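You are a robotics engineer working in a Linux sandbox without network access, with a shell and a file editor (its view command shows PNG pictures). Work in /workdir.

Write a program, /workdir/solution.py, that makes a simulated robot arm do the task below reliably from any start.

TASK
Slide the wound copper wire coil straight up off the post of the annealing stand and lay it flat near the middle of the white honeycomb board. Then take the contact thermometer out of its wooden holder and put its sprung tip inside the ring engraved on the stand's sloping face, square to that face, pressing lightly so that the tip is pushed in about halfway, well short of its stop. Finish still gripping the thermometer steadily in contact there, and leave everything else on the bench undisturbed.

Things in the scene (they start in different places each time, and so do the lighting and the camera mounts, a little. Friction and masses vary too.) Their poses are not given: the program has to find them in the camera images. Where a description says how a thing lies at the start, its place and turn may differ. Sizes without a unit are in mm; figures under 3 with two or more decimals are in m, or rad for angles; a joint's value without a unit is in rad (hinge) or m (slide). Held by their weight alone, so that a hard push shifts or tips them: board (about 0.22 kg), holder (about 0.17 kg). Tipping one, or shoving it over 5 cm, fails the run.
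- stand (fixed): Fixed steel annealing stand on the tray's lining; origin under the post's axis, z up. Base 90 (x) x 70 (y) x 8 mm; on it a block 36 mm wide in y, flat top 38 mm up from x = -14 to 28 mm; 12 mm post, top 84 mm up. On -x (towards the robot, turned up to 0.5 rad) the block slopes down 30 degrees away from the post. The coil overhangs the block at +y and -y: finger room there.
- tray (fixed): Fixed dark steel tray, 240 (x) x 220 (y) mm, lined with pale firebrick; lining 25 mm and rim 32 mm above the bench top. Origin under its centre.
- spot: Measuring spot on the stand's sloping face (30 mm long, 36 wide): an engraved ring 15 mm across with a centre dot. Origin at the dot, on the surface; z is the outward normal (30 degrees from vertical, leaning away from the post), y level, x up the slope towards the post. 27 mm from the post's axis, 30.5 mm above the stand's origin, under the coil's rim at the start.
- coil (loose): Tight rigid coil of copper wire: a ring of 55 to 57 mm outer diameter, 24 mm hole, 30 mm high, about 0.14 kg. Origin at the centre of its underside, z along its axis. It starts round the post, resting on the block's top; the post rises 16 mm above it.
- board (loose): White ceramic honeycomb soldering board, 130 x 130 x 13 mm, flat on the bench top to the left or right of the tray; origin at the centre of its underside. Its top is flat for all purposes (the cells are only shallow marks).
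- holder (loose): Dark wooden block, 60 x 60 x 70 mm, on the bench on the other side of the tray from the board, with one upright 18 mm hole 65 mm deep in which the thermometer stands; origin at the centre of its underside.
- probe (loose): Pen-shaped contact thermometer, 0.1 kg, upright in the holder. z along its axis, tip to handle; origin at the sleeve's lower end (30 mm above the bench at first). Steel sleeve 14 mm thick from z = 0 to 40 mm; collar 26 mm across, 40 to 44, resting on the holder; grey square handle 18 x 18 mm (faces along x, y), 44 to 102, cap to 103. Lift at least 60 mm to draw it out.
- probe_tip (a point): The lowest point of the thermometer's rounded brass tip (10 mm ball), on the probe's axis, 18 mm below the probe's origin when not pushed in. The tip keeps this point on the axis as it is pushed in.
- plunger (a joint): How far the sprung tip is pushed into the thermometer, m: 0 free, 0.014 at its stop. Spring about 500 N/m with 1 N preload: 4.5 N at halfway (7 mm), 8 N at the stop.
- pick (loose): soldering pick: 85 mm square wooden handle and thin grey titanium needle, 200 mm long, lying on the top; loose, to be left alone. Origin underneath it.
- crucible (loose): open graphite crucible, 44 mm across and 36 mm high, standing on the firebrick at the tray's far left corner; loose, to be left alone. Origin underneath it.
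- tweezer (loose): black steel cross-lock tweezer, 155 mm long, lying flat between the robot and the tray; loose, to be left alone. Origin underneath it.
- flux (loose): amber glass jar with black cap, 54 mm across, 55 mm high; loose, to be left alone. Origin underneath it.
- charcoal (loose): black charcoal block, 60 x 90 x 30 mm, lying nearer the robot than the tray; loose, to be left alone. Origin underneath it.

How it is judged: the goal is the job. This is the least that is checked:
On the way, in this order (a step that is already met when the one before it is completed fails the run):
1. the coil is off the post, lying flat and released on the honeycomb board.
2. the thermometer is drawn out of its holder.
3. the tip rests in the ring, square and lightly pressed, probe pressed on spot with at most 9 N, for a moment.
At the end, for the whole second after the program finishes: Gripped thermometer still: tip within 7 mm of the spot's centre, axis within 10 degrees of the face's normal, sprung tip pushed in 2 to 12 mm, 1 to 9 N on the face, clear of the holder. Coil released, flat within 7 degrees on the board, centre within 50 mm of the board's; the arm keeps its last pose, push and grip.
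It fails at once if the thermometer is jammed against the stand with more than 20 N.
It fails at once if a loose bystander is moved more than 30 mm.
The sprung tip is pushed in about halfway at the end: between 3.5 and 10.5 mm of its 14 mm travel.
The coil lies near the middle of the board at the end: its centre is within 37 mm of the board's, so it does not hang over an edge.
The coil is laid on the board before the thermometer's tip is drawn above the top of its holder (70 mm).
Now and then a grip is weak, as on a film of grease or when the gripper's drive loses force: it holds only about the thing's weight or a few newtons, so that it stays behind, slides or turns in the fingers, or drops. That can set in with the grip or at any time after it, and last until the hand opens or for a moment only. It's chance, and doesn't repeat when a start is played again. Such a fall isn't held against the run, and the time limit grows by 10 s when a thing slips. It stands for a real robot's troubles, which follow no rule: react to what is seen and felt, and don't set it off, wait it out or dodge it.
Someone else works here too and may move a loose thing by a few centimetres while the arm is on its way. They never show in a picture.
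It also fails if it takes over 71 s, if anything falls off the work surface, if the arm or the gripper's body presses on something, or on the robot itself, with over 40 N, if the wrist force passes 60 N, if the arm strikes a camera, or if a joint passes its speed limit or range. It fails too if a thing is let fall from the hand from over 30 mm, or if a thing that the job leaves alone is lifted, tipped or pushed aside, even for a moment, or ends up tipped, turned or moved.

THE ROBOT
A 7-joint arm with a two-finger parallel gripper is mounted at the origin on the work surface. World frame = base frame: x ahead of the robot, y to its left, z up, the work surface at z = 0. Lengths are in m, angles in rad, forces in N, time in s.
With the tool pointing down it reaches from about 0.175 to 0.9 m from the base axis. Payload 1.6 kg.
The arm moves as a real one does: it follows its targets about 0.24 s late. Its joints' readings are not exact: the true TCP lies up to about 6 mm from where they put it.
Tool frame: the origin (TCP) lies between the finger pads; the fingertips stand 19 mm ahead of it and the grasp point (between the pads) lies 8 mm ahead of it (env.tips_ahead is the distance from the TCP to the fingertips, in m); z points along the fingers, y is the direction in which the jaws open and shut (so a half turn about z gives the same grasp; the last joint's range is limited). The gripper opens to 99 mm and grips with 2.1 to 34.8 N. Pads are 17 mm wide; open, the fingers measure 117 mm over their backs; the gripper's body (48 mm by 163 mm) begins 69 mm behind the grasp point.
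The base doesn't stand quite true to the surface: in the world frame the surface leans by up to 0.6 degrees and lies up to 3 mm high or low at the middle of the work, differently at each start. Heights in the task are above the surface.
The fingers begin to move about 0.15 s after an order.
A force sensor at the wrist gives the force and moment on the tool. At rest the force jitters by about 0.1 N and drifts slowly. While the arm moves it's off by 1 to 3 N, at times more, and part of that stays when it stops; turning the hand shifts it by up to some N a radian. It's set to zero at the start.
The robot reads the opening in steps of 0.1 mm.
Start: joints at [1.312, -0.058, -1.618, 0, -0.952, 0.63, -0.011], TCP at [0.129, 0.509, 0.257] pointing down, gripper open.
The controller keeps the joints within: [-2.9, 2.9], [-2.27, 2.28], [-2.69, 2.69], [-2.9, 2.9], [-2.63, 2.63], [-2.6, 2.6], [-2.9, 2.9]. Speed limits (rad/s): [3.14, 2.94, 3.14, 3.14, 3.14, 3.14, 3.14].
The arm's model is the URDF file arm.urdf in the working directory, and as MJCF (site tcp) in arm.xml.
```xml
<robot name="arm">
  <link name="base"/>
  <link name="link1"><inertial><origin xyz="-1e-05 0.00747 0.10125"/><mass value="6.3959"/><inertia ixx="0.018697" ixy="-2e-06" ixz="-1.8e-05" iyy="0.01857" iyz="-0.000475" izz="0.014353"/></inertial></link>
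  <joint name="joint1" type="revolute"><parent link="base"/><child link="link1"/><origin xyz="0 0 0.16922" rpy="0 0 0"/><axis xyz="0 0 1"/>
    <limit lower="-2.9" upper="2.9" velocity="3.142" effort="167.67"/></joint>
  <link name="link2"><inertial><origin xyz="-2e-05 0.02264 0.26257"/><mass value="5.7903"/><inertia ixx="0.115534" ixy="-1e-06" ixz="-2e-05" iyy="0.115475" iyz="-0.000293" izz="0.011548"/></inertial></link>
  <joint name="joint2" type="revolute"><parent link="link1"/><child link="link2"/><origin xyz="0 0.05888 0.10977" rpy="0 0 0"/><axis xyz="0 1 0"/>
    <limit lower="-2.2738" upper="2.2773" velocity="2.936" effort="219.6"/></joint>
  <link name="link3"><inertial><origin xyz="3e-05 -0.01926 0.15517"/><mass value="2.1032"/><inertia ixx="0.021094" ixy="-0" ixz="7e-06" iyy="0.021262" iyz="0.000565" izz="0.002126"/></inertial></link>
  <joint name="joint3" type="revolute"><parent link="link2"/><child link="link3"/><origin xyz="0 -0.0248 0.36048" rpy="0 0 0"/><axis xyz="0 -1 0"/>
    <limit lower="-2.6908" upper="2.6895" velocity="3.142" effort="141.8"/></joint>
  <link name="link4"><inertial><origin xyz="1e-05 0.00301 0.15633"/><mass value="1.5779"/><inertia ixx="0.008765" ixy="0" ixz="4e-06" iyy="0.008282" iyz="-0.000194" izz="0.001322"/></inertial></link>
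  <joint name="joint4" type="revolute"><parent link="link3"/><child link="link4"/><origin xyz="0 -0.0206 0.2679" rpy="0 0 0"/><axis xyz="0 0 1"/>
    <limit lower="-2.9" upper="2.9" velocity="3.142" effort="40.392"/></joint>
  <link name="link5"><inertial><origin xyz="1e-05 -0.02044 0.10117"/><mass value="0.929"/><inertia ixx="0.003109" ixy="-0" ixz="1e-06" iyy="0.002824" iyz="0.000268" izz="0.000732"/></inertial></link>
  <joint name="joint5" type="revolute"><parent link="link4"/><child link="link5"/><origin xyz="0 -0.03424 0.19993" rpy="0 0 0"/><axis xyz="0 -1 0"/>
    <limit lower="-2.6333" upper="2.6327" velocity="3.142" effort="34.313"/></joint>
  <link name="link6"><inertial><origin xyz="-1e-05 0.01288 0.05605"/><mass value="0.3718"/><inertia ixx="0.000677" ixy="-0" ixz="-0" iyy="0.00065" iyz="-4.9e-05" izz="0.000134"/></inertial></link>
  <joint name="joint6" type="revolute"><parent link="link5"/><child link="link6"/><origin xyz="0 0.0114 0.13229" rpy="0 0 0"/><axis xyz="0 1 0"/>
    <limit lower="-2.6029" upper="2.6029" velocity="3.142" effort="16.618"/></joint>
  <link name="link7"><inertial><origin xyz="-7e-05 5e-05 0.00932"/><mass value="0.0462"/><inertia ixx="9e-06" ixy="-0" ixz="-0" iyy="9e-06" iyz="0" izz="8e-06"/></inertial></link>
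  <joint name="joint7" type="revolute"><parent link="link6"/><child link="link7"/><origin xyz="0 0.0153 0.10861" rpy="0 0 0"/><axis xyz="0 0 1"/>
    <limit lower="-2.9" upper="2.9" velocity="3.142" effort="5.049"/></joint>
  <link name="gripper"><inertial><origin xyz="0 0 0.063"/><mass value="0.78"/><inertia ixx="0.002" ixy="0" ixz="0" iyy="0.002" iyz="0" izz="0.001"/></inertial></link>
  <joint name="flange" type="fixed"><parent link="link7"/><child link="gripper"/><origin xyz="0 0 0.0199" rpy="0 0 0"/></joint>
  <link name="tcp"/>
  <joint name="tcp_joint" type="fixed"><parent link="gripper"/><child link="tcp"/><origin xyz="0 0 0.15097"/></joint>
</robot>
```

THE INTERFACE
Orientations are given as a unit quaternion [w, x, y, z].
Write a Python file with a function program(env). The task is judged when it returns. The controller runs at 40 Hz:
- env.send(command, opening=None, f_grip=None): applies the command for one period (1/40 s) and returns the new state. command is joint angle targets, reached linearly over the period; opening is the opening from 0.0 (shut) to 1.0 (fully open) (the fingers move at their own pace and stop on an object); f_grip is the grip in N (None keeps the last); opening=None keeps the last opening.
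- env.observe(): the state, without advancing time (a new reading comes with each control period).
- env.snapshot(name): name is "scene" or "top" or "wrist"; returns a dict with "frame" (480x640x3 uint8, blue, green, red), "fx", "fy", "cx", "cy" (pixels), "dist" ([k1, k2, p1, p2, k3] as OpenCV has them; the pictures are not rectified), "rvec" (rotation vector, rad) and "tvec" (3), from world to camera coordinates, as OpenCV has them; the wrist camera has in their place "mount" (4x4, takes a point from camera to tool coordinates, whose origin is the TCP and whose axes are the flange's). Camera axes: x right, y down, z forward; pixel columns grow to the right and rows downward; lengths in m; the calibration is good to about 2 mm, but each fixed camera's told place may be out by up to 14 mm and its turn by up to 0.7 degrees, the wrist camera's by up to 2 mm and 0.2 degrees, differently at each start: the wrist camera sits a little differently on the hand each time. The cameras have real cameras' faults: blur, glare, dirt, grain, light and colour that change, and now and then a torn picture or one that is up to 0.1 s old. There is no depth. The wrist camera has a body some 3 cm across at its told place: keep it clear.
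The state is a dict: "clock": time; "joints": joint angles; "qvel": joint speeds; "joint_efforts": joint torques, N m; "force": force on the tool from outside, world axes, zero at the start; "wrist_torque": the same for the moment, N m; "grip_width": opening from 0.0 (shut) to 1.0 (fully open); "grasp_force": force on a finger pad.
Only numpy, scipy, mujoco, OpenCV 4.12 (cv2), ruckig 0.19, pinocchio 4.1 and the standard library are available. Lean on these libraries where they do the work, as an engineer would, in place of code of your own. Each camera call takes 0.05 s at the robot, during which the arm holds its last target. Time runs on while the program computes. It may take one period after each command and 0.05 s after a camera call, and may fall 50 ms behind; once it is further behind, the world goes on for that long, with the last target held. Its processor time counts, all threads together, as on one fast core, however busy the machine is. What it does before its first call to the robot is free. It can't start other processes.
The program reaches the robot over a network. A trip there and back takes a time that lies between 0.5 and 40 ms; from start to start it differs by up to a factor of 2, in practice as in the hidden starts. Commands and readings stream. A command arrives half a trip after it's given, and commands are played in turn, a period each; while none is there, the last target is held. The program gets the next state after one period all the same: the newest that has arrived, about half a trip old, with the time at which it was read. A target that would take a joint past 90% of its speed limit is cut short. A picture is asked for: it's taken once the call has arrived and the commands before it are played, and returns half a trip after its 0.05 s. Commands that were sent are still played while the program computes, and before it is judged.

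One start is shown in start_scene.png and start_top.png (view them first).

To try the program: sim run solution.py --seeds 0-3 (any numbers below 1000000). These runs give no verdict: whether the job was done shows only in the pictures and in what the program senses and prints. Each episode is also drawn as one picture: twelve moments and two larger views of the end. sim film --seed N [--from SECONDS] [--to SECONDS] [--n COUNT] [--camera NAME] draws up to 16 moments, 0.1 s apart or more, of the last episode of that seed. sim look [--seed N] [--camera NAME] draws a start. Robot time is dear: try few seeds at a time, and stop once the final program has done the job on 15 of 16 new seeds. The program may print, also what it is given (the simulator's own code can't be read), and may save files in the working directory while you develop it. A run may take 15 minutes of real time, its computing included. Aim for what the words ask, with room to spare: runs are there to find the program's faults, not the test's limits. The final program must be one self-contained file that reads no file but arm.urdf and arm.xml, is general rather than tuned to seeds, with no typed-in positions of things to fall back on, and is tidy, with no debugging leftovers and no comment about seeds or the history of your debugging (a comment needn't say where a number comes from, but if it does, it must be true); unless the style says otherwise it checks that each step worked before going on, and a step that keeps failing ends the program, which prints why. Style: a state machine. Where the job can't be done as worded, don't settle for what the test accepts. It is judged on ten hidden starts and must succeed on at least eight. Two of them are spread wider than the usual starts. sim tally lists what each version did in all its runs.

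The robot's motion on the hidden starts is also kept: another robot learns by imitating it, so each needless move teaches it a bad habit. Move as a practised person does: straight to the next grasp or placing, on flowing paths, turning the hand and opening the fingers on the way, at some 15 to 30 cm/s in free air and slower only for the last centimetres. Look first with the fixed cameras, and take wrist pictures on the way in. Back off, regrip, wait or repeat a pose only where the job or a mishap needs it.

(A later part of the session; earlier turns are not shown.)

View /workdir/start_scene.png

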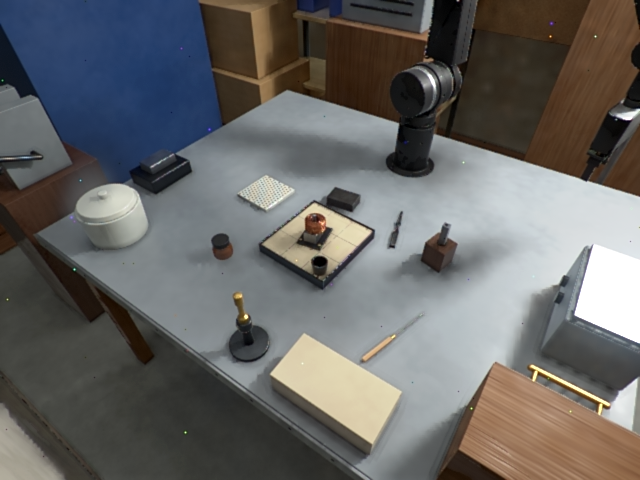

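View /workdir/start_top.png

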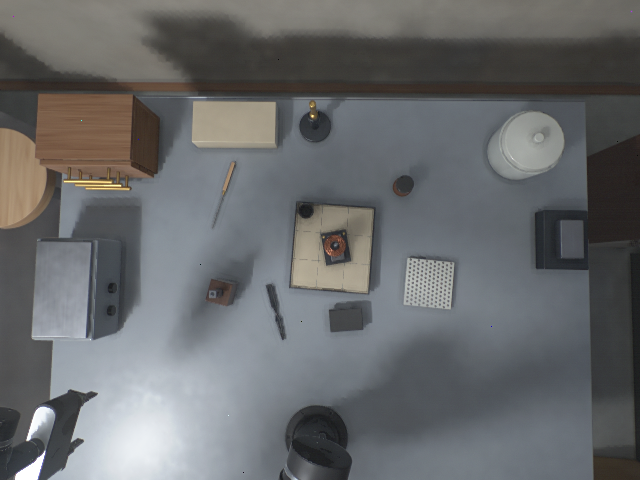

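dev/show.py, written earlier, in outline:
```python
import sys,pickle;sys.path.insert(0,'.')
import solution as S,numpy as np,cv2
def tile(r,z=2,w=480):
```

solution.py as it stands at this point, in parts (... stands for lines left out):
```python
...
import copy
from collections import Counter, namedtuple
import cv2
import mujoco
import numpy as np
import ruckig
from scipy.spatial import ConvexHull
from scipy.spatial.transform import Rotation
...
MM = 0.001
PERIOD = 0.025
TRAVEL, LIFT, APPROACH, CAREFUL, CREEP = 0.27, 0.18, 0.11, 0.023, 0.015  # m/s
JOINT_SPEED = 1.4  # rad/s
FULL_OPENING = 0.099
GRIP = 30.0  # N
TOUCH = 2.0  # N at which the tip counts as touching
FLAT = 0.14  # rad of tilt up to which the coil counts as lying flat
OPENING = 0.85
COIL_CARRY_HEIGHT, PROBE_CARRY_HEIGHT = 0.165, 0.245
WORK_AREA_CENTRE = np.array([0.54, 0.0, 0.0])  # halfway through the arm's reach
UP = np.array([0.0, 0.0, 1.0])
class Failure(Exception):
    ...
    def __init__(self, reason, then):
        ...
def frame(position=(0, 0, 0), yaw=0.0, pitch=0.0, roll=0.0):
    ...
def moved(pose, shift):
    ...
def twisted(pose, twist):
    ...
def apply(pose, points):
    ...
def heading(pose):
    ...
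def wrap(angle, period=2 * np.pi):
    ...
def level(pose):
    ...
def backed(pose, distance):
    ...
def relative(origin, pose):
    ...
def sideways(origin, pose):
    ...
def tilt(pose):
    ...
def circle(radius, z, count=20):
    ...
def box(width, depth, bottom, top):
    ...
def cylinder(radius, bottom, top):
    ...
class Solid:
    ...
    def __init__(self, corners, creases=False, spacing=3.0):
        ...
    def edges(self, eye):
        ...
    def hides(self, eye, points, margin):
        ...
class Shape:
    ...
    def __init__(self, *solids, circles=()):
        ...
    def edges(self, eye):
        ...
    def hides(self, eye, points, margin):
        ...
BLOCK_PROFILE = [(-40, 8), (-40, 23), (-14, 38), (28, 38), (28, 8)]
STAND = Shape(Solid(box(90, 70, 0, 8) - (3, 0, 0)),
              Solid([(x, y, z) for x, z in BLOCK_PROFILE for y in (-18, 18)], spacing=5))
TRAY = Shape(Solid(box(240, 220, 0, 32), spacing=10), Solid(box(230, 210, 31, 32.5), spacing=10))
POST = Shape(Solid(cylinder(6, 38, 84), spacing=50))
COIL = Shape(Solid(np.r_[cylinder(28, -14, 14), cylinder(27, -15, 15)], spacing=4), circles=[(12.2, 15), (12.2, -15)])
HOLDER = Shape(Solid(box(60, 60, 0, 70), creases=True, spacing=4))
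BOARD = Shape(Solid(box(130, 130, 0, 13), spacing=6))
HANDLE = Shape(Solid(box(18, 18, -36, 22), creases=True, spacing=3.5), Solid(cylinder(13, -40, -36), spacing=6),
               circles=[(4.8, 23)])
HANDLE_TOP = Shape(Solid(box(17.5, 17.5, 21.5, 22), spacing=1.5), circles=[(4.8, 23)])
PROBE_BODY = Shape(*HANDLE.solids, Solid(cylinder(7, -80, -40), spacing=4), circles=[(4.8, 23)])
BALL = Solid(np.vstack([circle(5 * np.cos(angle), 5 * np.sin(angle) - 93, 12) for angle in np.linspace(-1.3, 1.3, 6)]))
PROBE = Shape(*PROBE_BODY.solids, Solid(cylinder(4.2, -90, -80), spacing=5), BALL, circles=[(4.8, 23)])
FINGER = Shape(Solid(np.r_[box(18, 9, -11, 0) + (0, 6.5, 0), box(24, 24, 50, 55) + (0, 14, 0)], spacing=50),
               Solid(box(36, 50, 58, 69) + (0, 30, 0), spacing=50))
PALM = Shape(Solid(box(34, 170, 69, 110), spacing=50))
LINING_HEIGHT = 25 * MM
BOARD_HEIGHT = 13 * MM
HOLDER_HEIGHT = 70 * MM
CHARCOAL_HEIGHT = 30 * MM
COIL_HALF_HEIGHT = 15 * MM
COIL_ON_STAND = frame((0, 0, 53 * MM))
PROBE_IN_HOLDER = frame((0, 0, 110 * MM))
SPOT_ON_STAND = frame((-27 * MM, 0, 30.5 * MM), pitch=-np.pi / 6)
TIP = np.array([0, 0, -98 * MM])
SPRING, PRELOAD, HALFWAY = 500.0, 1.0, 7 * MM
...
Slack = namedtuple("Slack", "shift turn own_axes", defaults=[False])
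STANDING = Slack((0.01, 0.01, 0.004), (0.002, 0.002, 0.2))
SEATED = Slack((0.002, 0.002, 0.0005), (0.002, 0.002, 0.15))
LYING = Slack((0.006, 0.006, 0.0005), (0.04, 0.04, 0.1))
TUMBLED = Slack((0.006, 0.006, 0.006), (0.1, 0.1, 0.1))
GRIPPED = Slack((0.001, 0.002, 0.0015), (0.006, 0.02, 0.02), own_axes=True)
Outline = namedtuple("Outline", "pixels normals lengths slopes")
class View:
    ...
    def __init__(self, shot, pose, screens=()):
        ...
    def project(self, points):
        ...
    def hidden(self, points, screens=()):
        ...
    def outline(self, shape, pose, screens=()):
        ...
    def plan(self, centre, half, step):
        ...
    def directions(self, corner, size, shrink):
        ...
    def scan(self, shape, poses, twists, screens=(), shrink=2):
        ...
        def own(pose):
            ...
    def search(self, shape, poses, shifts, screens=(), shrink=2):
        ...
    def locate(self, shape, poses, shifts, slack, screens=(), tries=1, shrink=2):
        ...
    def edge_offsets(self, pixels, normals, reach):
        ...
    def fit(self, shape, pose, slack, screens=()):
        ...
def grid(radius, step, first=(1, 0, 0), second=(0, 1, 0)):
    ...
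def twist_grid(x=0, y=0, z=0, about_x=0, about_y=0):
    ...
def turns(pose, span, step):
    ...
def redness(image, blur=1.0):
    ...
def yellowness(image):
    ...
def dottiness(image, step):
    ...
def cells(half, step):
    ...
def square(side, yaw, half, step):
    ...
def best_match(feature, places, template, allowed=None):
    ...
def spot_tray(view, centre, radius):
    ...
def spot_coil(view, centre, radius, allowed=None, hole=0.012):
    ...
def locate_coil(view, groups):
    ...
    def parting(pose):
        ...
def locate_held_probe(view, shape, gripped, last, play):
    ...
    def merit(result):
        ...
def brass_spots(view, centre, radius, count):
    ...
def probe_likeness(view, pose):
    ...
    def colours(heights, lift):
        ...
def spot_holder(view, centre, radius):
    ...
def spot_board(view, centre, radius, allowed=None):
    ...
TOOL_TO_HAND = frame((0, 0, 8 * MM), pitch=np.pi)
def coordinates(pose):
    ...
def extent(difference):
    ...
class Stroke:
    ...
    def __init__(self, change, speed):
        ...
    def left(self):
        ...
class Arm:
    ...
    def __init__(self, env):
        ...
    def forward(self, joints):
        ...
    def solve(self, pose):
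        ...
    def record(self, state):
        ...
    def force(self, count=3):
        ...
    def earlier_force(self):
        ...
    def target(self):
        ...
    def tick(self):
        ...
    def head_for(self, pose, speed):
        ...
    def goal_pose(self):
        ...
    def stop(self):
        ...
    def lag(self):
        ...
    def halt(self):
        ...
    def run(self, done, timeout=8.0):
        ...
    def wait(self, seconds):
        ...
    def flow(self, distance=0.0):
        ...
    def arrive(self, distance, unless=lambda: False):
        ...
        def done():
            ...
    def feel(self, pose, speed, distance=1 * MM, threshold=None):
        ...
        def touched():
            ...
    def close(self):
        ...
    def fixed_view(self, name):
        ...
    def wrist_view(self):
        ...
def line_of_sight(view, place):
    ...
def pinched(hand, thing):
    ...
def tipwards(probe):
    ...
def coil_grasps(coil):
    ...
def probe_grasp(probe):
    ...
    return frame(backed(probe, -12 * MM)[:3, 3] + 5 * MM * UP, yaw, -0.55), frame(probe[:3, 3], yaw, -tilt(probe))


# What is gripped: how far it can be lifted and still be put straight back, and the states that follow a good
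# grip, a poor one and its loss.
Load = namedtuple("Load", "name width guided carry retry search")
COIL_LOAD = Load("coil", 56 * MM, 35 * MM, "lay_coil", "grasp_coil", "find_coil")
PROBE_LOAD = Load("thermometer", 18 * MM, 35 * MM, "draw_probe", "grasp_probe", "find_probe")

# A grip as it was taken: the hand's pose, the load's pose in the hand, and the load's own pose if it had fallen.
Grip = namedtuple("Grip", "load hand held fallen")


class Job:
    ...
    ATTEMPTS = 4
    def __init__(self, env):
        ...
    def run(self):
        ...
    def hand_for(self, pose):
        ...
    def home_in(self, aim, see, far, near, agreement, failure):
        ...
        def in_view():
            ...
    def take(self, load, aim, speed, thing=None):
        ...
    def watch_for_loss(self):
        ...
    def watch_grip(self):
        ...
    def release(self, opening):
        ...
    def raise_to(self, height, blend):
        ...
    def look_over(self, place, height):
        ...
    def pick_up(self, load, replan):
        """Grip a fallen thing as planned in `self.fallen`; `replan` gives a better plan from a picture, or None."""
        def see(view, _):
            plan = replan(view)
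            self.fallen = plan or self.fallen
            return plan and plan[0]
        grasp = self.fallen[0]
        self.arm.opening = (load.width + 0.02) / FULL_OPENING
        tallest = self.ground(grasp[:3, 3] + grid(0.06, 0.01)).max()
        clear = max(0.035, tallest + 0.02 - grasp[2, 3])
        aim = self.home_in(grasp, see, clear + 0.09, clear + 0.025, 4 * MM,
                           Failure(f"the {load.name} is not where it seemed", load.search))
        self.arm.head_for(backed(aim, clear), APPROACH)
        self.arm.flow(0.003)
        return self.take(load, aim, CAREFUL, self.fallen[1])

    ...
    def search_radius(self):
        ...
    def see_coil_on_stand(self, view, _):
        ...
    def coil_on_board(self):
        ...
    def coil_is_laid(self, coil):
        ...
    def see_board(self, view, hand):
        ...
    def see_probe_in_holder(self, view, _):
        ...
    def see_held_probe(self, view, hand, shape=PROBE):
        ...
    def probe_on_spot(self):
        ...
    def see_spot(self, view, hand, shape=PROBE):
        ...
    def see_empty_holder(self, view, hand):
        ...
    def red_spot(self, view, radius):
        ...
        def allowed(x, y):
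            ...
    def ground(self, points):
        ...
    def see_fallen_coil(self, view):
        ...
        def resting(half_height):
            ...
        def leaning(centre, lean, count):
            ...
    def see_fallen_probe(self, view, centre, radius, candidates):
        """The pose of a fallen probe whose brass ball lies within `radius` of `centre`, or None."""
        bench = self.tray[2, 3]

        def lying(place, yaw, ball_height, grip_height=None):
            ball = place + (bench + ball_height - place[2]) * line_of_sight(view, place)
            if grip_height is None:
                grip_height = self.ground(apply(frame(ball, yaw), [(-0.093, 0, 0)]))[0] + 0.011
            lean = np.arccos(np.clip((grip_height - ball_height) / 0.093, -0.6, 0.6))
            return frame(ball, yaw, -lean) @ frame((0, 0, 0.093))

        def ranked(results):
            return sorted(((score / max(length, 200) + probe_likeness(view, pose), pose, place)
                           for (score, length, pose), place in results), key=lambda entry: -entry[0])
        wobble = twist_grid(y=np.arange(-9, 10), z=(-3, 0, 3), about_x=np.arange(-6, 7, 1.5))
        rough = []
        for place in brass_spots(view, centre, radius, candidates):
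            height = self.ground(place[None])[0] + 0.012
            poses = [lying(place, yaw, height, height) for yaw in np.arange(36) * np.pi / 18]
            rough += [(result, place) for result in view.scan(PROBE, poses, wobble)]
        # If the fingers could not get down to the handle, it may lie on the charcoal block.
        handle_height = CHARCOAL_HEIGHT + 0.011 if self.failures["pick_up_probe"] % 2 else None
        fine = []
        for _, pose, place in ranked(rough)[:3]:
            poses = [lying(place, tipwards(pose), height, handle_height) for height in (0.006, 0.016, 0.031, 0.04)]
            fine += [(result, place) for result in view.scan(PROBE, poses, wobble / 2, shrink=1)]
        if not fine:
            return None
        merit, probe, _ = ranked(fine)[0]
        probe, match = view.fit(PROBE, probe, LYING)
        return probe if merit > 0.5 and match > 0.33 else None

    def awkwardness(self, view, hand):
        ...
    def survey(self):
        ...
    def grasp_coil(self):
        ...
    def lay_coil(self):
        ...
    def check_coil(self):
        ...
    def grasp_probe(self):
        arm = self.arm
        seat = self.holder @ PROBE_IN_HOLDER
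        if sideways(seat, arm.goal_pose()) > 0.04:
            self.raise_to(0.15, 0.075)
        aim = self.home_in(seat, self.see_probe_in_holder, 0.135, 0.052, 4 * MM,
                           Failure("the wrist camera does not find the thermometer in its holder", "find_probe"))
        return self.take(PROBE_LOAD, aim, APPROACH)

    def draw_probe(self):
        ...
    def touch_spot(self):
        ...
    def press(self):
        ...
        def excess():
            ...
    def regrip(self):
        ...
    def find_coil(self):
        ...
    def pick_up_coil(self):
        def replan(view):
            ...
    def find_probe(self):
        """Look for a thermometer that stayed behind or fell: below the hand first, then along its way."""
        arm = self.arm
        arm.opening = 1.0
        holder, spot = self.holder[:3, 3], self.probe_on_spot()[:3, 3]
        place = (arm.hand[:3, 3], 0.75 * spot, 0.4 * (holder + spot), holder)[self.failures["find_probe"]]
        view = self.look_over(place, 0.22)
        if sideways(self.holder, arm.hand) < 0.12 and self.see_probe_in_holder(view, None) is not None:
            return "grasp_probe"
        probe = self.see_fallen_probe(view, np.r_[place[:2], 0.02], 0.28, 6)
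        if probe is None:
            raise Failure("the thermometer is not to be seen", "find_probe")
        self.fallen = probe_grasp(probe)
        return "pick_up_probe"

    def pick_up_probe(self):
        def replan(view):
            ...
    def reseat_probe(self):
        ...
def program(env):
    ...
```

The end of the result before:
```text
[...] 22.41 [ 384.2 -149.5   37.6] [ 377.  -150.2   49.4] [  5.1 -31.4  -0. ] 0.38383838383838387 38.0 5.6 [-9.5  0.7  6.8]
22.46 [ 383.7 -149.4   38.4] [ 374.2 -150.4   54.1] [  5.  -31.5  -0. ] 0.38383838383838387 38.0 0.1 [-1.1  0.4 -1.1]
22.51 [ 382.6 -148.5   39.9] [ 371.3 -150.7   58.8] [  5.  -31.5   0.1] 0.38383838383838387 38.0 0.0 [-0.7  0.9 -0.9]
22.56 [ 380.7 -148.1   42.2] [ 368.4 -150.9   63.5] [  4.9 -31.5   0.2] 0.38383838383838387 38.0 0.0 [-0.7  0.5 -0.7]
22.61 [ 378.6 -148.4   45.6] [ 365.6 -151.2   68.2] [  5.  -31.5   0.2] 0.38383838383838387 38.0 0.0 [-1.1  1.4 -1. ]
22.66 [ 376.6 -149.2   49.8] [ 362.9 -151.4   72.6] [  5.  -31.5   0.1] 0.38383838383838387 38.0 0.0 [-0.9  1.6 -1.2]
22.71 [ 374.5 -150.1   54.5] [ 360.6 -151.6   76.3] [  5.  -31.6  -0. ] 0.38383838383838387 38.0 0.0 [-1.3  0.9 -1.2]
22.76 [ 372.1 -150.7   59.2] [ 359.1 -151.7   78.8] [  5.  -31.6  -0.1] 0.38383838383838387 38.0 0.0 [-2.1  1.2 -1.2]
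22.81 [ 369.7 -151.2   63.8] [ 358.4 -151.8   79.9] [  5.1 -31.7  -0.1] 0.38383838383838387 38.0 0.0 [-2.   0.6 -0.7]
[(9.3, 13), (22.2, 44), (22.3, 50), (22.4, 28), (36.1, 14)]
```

```bash
cd /workdir && sed -i 's/return self.take(load, aim, CAREFUL, self.fallen\[1\])/return self.take(load, aim, CREEP, self.fallen[1])/' solution.py && grep -n "CREEP, self.fallen" solution.py && sim run solution.py --seeds 100-103
```

```text
876:        return self.take(load, aim, CREEP, self.fallen[1])
seed 100: ran (22.92 s, 0.05 s of it while the program computed)
  peaks (forces smoothed over 0.04 s; joint_speed as a share of its limit): {'wrist_N': 14.46, 'joint_speed': 0.33}
  printed:
    21.6 s: done.
seed 101: stopped at 71.00 s: out of time (71.0 s, 0.11 s of it while the program computed)
  peaks (forces smoothed over 0.04 s; joint_speed as a share of its limit): {'wrist_N': 17.82, 'joint_speed': 0.4}
  printed:
    20.6 s, press: the tip is 6 mm off the spot and 3 degrees from square
    21.4 s, touch_spot: the thermometer has shifted in the fingers
    36.1 s, press: the tip is 5 mm off the spot and 4 degrees from square
    36.8 s, touch_spot: the thermometer has shifted in the fingers
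    51.7 s, press: the tip is 5 mm off the spot and 3 degrees from square
    52.4 s, touch_spot: the thermometer has shifted in the fingers
    62.8 s, reseat_probe: the thermometer does not enter its holder
seed 102: ran (22.33 s, 0.06 s of it while the program computed)
  peaks (forces smoothed over 0.04 s; joint_speed as a share of its limit): {'wrist_N': 15.66, 'joint_speed': 0.27}; upsets: ['board was moved 26 mm at 1.9 s']
  printed:
    21.0 s: done.
seed 103: ran (22.93 s, 0.05 s of it while the program computed)
  peaks (forces smoothed over 0.04 s; joint_speed as a share of its limit): {'wrist_N': 13.35, 'joint_speed': 0.45}; upsets: ['board was moved 18 mm at 6.7 s']
  printed:
    15.0 s, draw_probe: the grip on the thermometer is weak
    21.6 s: done.
seed 100 drawn, picture: /workdir/pics/film_68_100.png
seed 101 drawn, picture: /workdir/pics/film_68_101.png
seed 102 drawn, picture: /workdir/pics/film_68_102.png
seed 103 drawn, picture: /workdir/pics/film_68_103.png
4 run
```

View /workdir/pics/film_68_101.png

```bash
cd /workdir && cp dev/rec.py dev/rec25.py && cat >> dev/rec25.py <<'E'
def hook(e):
    send=e.send
    def s(q,o=None,f=None):
        if LOG and LOG[-1][2]['clock']>23:raise SystemError
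        return send(q,o,f)
    e.send=s
def program(env):record(env,hook)
E
sim run dev/rec25.py --seeds 101 | grep -v "drawn\|File\|\^"
```

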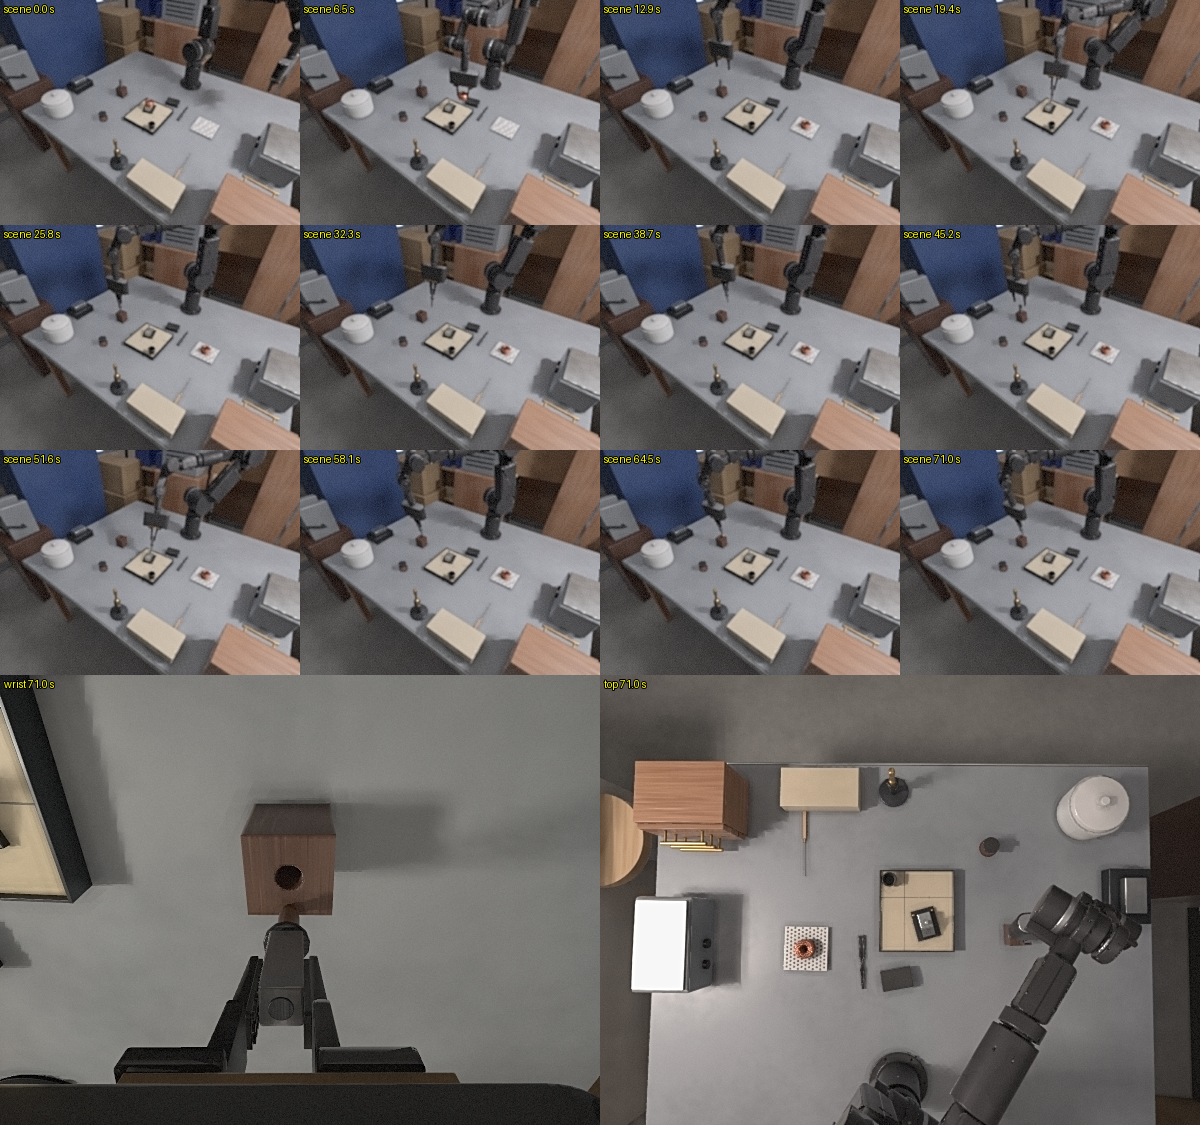

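```text
seed 101: ran (24.39 s, 0.11 s of it while the program computed)
  peaks (forces smoothed over 0.04 s; joint_speed as a share of its limit): {'wrist_N': 17.82, 'joint_speed': 0.37}
  printed:
    Traceback (most recent call last):
    SystemError
    20.7 s, press: the thermometer has shifted in the fingers
    Traceback (most recent call last):
    SystemError
    
    tag e8ea survey@0.0 grasp_coil@0.1 lay_coil@5.2 check_coil@9.6 grasp_probe@9.7 draw_probe@15.1 touch_spot@15.8 press@19.4 reseat_probe@20.7
1 run
```

```bash
cd /workdir && cat > dev/t13.py <<'E'
import pickle,numpy as np,sys,cv2
sys.path.insert(0,'.');sys.path.insert(0,'dev')
import solution as S,show
np.set_printoptions(precision=1,suppress=True,linewidth=200)
L,V,M=pickle.load(open(f'data/r_{sys.argv[1]}.pkl','rb'))
ims=[]
for r in V:
    if r['t']>float(sys.argv[2]):
        hand=r['screens'][0][1]
        print(r['t'],r['state'])
        for f in r['fits']:
            if f[0].startswith(('PROBE','HANDLE')):
                a,b=S.coordinates(S.relative(hand,f[1])),S.coordinates(S.relative(hand,f[2]))
                print('  ',f[0],a[:3]*1000,np.degrees(a[3:]),'->',b[:3]*1000,np.degrees(b[3:]),round(f[3],2))
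                ims.append(show.tile(dict(r,fits=[g for g in r['fits'] if g[0]=='STAND']+[f]),z=3,w=640))
show.sheet(ims,3)
E
python dev/t13.py e8ea 13
```

View /workdir/pics/z.png

```text
13.4583 grasp_probe
   HANDLE_TOP [ -0.9   0.3 -94.5] [-2.8  0.   0. ] -> [ -1.1   0.5 -94.5] [-1.6  0.   0. ] 0.8
17.125 touch_spot
   PROBE [-0.7  0.   0. ] [-0.  0. -0.] -> [-0.3 -0.2  0. ] [ 0.  -0.7 -0.2] 0.58
   PROBE [-2.5 -0.2 -1.3] [-0.  -2.9 -0. ] -> [-2.3 -0.3 -1.4] [ 0.1 -3.2 -0.1] 0.54
17.6667 touch_spot
   PROBE [-3.  -0.3 -1.4] [ 0.1 -3.2 -0.1] -> [-2.7 -0.2 -1.8] [-0.  -3.3 -0.1] 0.55
20.5583 press
   PROBE_BODY [-2.7  0.3 -1.8] [-0.  -3.3 -0.1] -> [-2.9 -0.1 -1.8] [-0.  -3.3 -0.1] 0.53
   PROBE_BODY [-3.8 -0.1  7.3] [ -0.  -12.8  -0. ] -> [-4.2 -0.1  7.8] [  0.1 -12.4  -0.1] 0.51
22.5833 reseat_probe
   PROBE [-4.2 -0.6  7.8] [  0.1 -12.4  -0.1] -> [-4.2 -0.4  7.9] [  0.2 -12.8  -0.1] 0.47
22.9333 reseat_probe
   PROBE [-4.2 -0.4  7.9] [  0.2 -12.8  -0.1] -> [-4.2 -0.4  7.9] [  0.1 -13.   -0.1] 0.5
```

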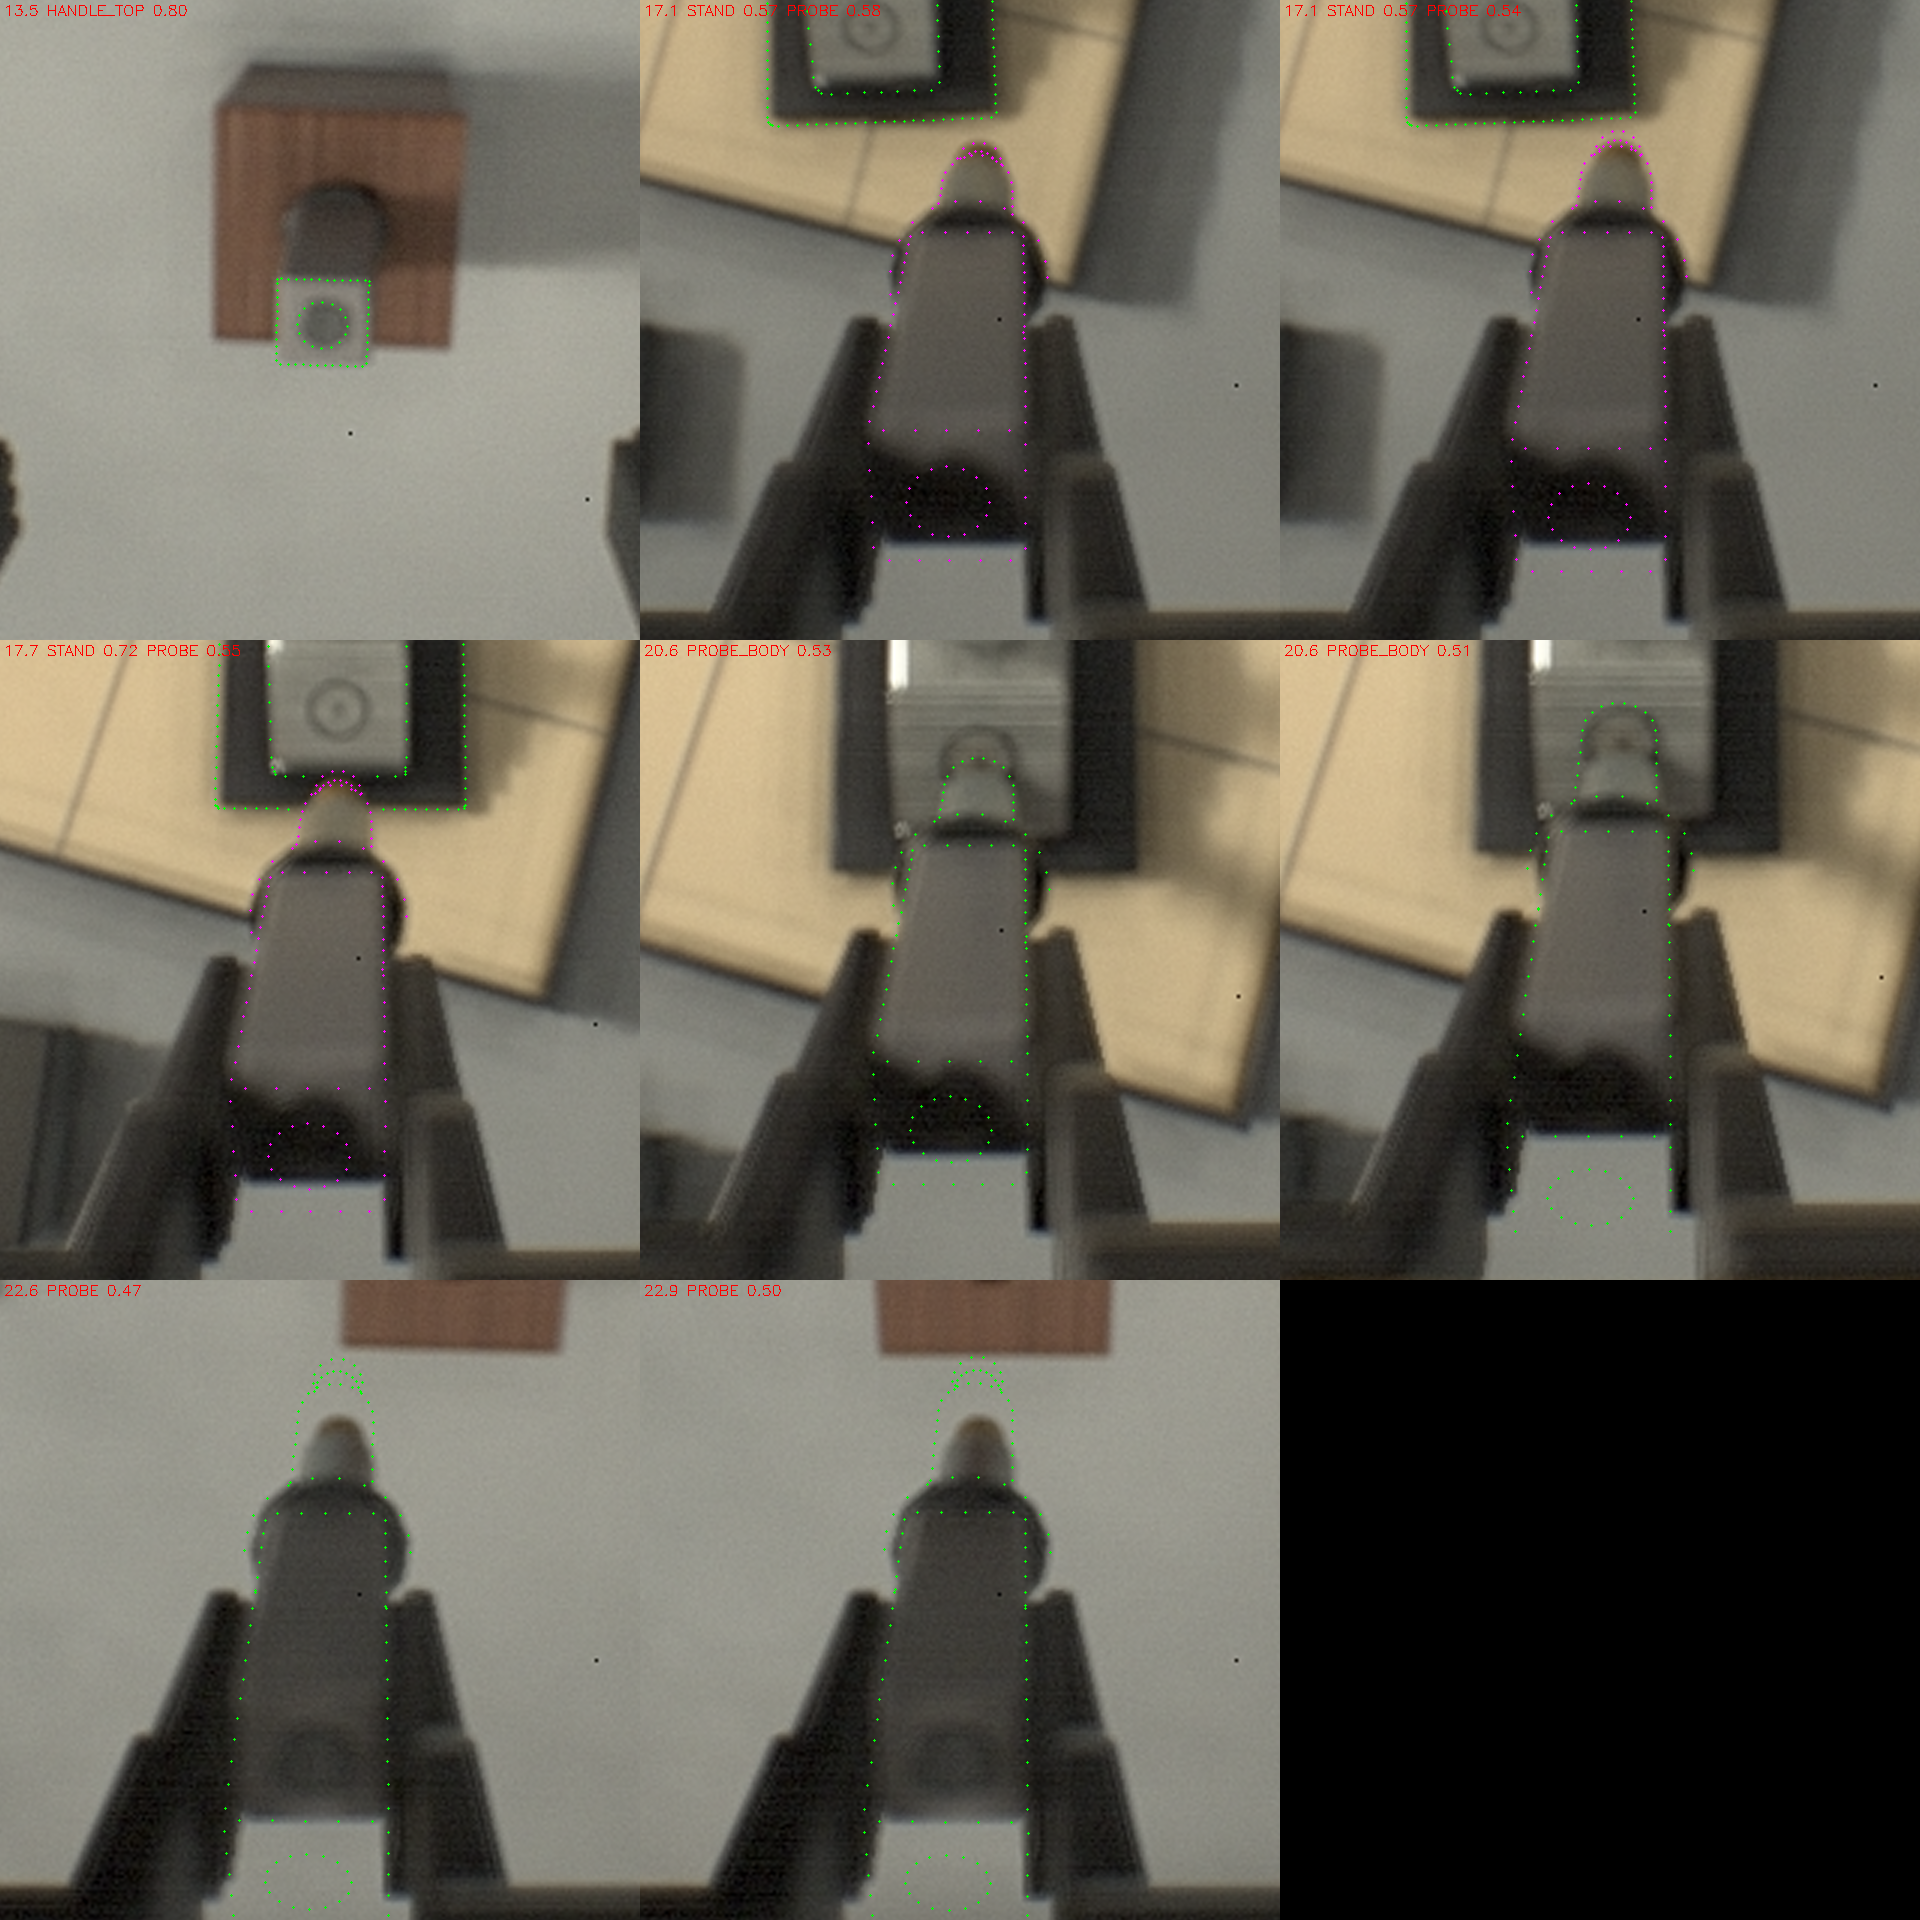

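```bash
cd /workdir && cat dev/t9.py; ls data/r_*.pkl | wc -l; python - <<'E'
import pickle,numpy as np,sys,cv2
sys.path.insert(0,'.');sys.path.insert(0,'dev')
import solution as S,show,itertools
np.set_printoptions(precision=1,suppress=True,linewidth=200)
L,V,M=pickle.load(open(f'data/r_e8ea.pkl','rb'))
for r in V:
  if r['t']>17 and r['t']<23:
    hand=r['screens'][0][1]
    v=S.View(r['shot'],r['pose'],[(getattr(S,a),b) for a,b in r['screens']])
    res=[]
    for x,z in itertools.product(range(-4,5),range(-9,7,1)):
        s,l,p=v.scan(S.PROBE,[hand@S.frame((x*1e-3,-.0002,z*1e-3))],S.twist_grid(about_y=np.arange(-4,4.1,.5)),shrink=1)[0]
        res.append((round(s),round(l),x,z,round(np.degrees(S.coordinates(S.relative(hand,p))[4]),1)))
    print(r['t'],sorted(res)[::-1][:7],[a for a in res if a[2:4]==(0,0)])
print(S.relative(hand,r['pose'])*1000)
E
```

```text
import sys,pickle,glob,time,copy;sys.path.insert(0,'.');sys.path.insert(0,'dev')
import solution as S,numpy as np,cv2
from solution import *
from show import tile,sheet
np.set_printoptions(precision=1,suppress=True,linewidth=200)
def view(r):return View(r['shot'],r['pose'],[(getattr(S,a),b) for a,b in r['screens']])
ims=[]
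for f in sorted(glob.glob('data/r_*.pkl')):
    if len(sys.argv)>1 and f[7:11] not in sys.argv:continue
    L,V,M=pickle.load(open(f,'rb'));o=[];h=np.eye(4)
    for r in V:
        if r['fits'] and r['fits'][0][0].startswith('PROBE') and r['state'] in('touch_spot','press','reseat_probe'):
            hand=r['screens'][0][1];r['screens']=r['screens'][:3];v=view(r);t=time.process_time();n=r['fits'][0][0]
            p,m=locate_held_probe(v,getattr(S,n),hand,hand@h,2);t=time.process_time()-t
            h=relative(hand,p);c=coordinates(h);o.append(f'{c[:3]*1e3} {np.degrees(c[4]):.1f} tipx {apply(h,TIP)[0]*1e3:.1f} m{m:.2f}')
            if abs(c[4])>.05 or abs(c[2])>.006:ims.append(tile(dict(r,fits=[(n,p,p,m,[])])))
    print(f[7:11],*o,f'{t:.3f}',sep=' | ' if len(o)<5 else '\n   ')
if ims:sheet(ims[:16])
36
17.125 [(240, 640, -1, 2, np.float64(-2.5)), (240, 631, -2, 0, np.float64(-3.0)), (239, 627, -2, -1, np.float64(-2.5)), (239, 623, -3, -2, np.float64(-3.0)), (236, 635, -1, 1, np.float64(-2.0)), (236, 618, -3, -3, np.float64(-3.0)), (235, 614, -4, -4, np.float64(-3.0))] [(204, 629, 0, 0, np.float64(-1.5))]
17.6667 [(231, 631, -2, 0, np.float64(-2.5)), (229, 640, -1, 2, np.float64(-2.0)), (226, 635, -1, 1, np.float64(-2.0)), (226, 635, -4, -3, np.float64(-4.0)), (225, 623, -3, -2, np.float64(-2.5)), (223, 638, -1, -1, np.float64(-1.0)), (222, 645, 0, 3, np.float64(-1.5))] [(204, 629, 0, 0, np.float64(-0.5))]
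20.5583 [(200, 625, -2, -4, np.float64(0.0)), (199, 613, -3, -7, np.float64(0.0)), (198, 617, -3, -6, np.float64(-0.5)), (195, 638, -1, -1, np.float64(-0.5)), (193, 647, 2, 5, np.float64(0.0)), (193, 634, 0, 1, np.float64(0.0)), (192, 645, 0, 3, np.float64(-2.0))] [(185, 629, 0, 0, np.float64(0.0))]
22.5833 [(242, 647, 1, 0, np.float64(1.0)), (241, 652, 2, 1, np.float64(1.5)), (241, 639, 0, -2, np.float64(0.5)), (239, 643, 1, -1, np.float64(1.0)), (236, 630, -1, -4, np.float64(0.5)), (236, 617, -3, -6, np.float64(-1.5)), (235, 661, 3, 3, np.float64(1.5))] [(213, 629, 0, 0, np.float64(-1.0))]
22.9333 [(250, 647, 1, 0, np.float64(0.5)), (250, 639, 0, -2, np.float64(0.5)), (249, 634, 0, -3, np.float64(-0.5)), (248, 630, -1, -4, np.float64(-0.5)), (247, 643, 1, -1, np.float64(-0.5)), (244, 626, -1, -5, np.float64(-1.0)), (244, 622, -2, -6, np.float64(-1.0))] [(210, 629, 0, 0, np.float64(-0.5))]
[[   -0.6  -953.9  -300.1    81. ]
 [-1000.      0.5     0.3    -7.9]
 [   -0.1   300.1  -953.9   139.6]
 [    0.      0.      0.   1000. ]]
```

```bash
cd /workdir && cat > dev/t14.py <<'E'
# collect in-hand pictures of grips taken from the holder
import sys,pickle,glob;sys.path.insert(0,'.');sys.path.insert(0,'dev')
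import solution as S,numpy as np,cv2
from solution import *
np.set_printoptions(precision=1,suppress=True,linewidth=200)
G=[];ims=[]
for f in sorted(glob.glob('data/r_*.pkl')):
    L,V,M=pickle.load(open(f,'rb'));cur=None
    clk=np.array([l[2]['clock'] for l in L])
    for r in V:
        if r['state']=='grasp_probe':
            if cur is None or cur[1]:cur=(f[7:11],[]);G.append(cur)
        elif r['state'] in('find_probe','pick_up_probe'):cur=None
        elif cur is not None and r['screens'] and r['state'] in('touch_spot','press','reseat_probe','press_spot'):
            if abs(L[min(np.searchsorted(clk,r['t']),len(L)-1)][2]['grip_width']*99-18)<2:
                r['screens']=r['screens'][:3];cur[1].append(r)
G=[g for g in G if g[1]]
pickle.dump(G,open('data/held.pkl','wb'))
for k,(t,R) in enumerate(G):
    for r in R[:5]:
        im=r['shot']['frame'][170:430,245:355].copy()
        v=View(r['shot'],r['pose']);hand=r['screens'][0][1]
        c=v.project(apply(hand,[TIP]))[0][0].astype(int)
        im=r['shot']['frame'][c[1]-40:c[1]+170,c[0]-50:c[0]+45].copy()
        cv2.putText(im,f"{k}{r['state'][0]}",(2,12),0,.45,(0,0,255));ims.append(im)
print(len(G),len(ims),[(k,g[0],len(g[1])) for k,g in enumerate(G)])
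from show import sheet
sheet(ims,20)
E
python dev/t14.py
```

View /workdir/pics/z.png

```text
42 132 [(0, '0afa', 3), (1, '0de8', 3), (2, '0e99', 1), (3, '0e99', 3), (4, '1108', 6), (5, '13f9', 3), (6, '14ec', 3), (7, '185b', 3), (8, '1c4d', 3), (9, '2753', 3), (10, '2daa', 3), (11, '2e74', 3), (12, '4453', 3), (13, '4bc6', 3), (14, '7c04', 3), (15, '937e', 2), (16, '937e', 3), (17, '9957', 3), (18, '9b35', 3), (19, 'b8da', 23), (20, 'bac0', 3), (21, 'cb88', 5), (22, 'cb88', 3), (23, 'cc93', 3), (24, 'd2d5', 3), (25, 'd97c', 3), (26, 'dacf', 3), (27, 'dbaa', 3), (28, 'dd45', 2), (29, 'dd45', 3), (30, 'dd56', 3), (31, 'e037', 3), (32, 'e8ea', 5), (33, 'ece9', 3), (34, 'f26f', 1), (35, 'f4cb', 3), (36, 'f66b', 3), (37, 'f75e', 3), (38, 'faa5', 5), (39, 'faa5', 3), (40, 'feaa', 5), (41, 'feaa', 3)]
```

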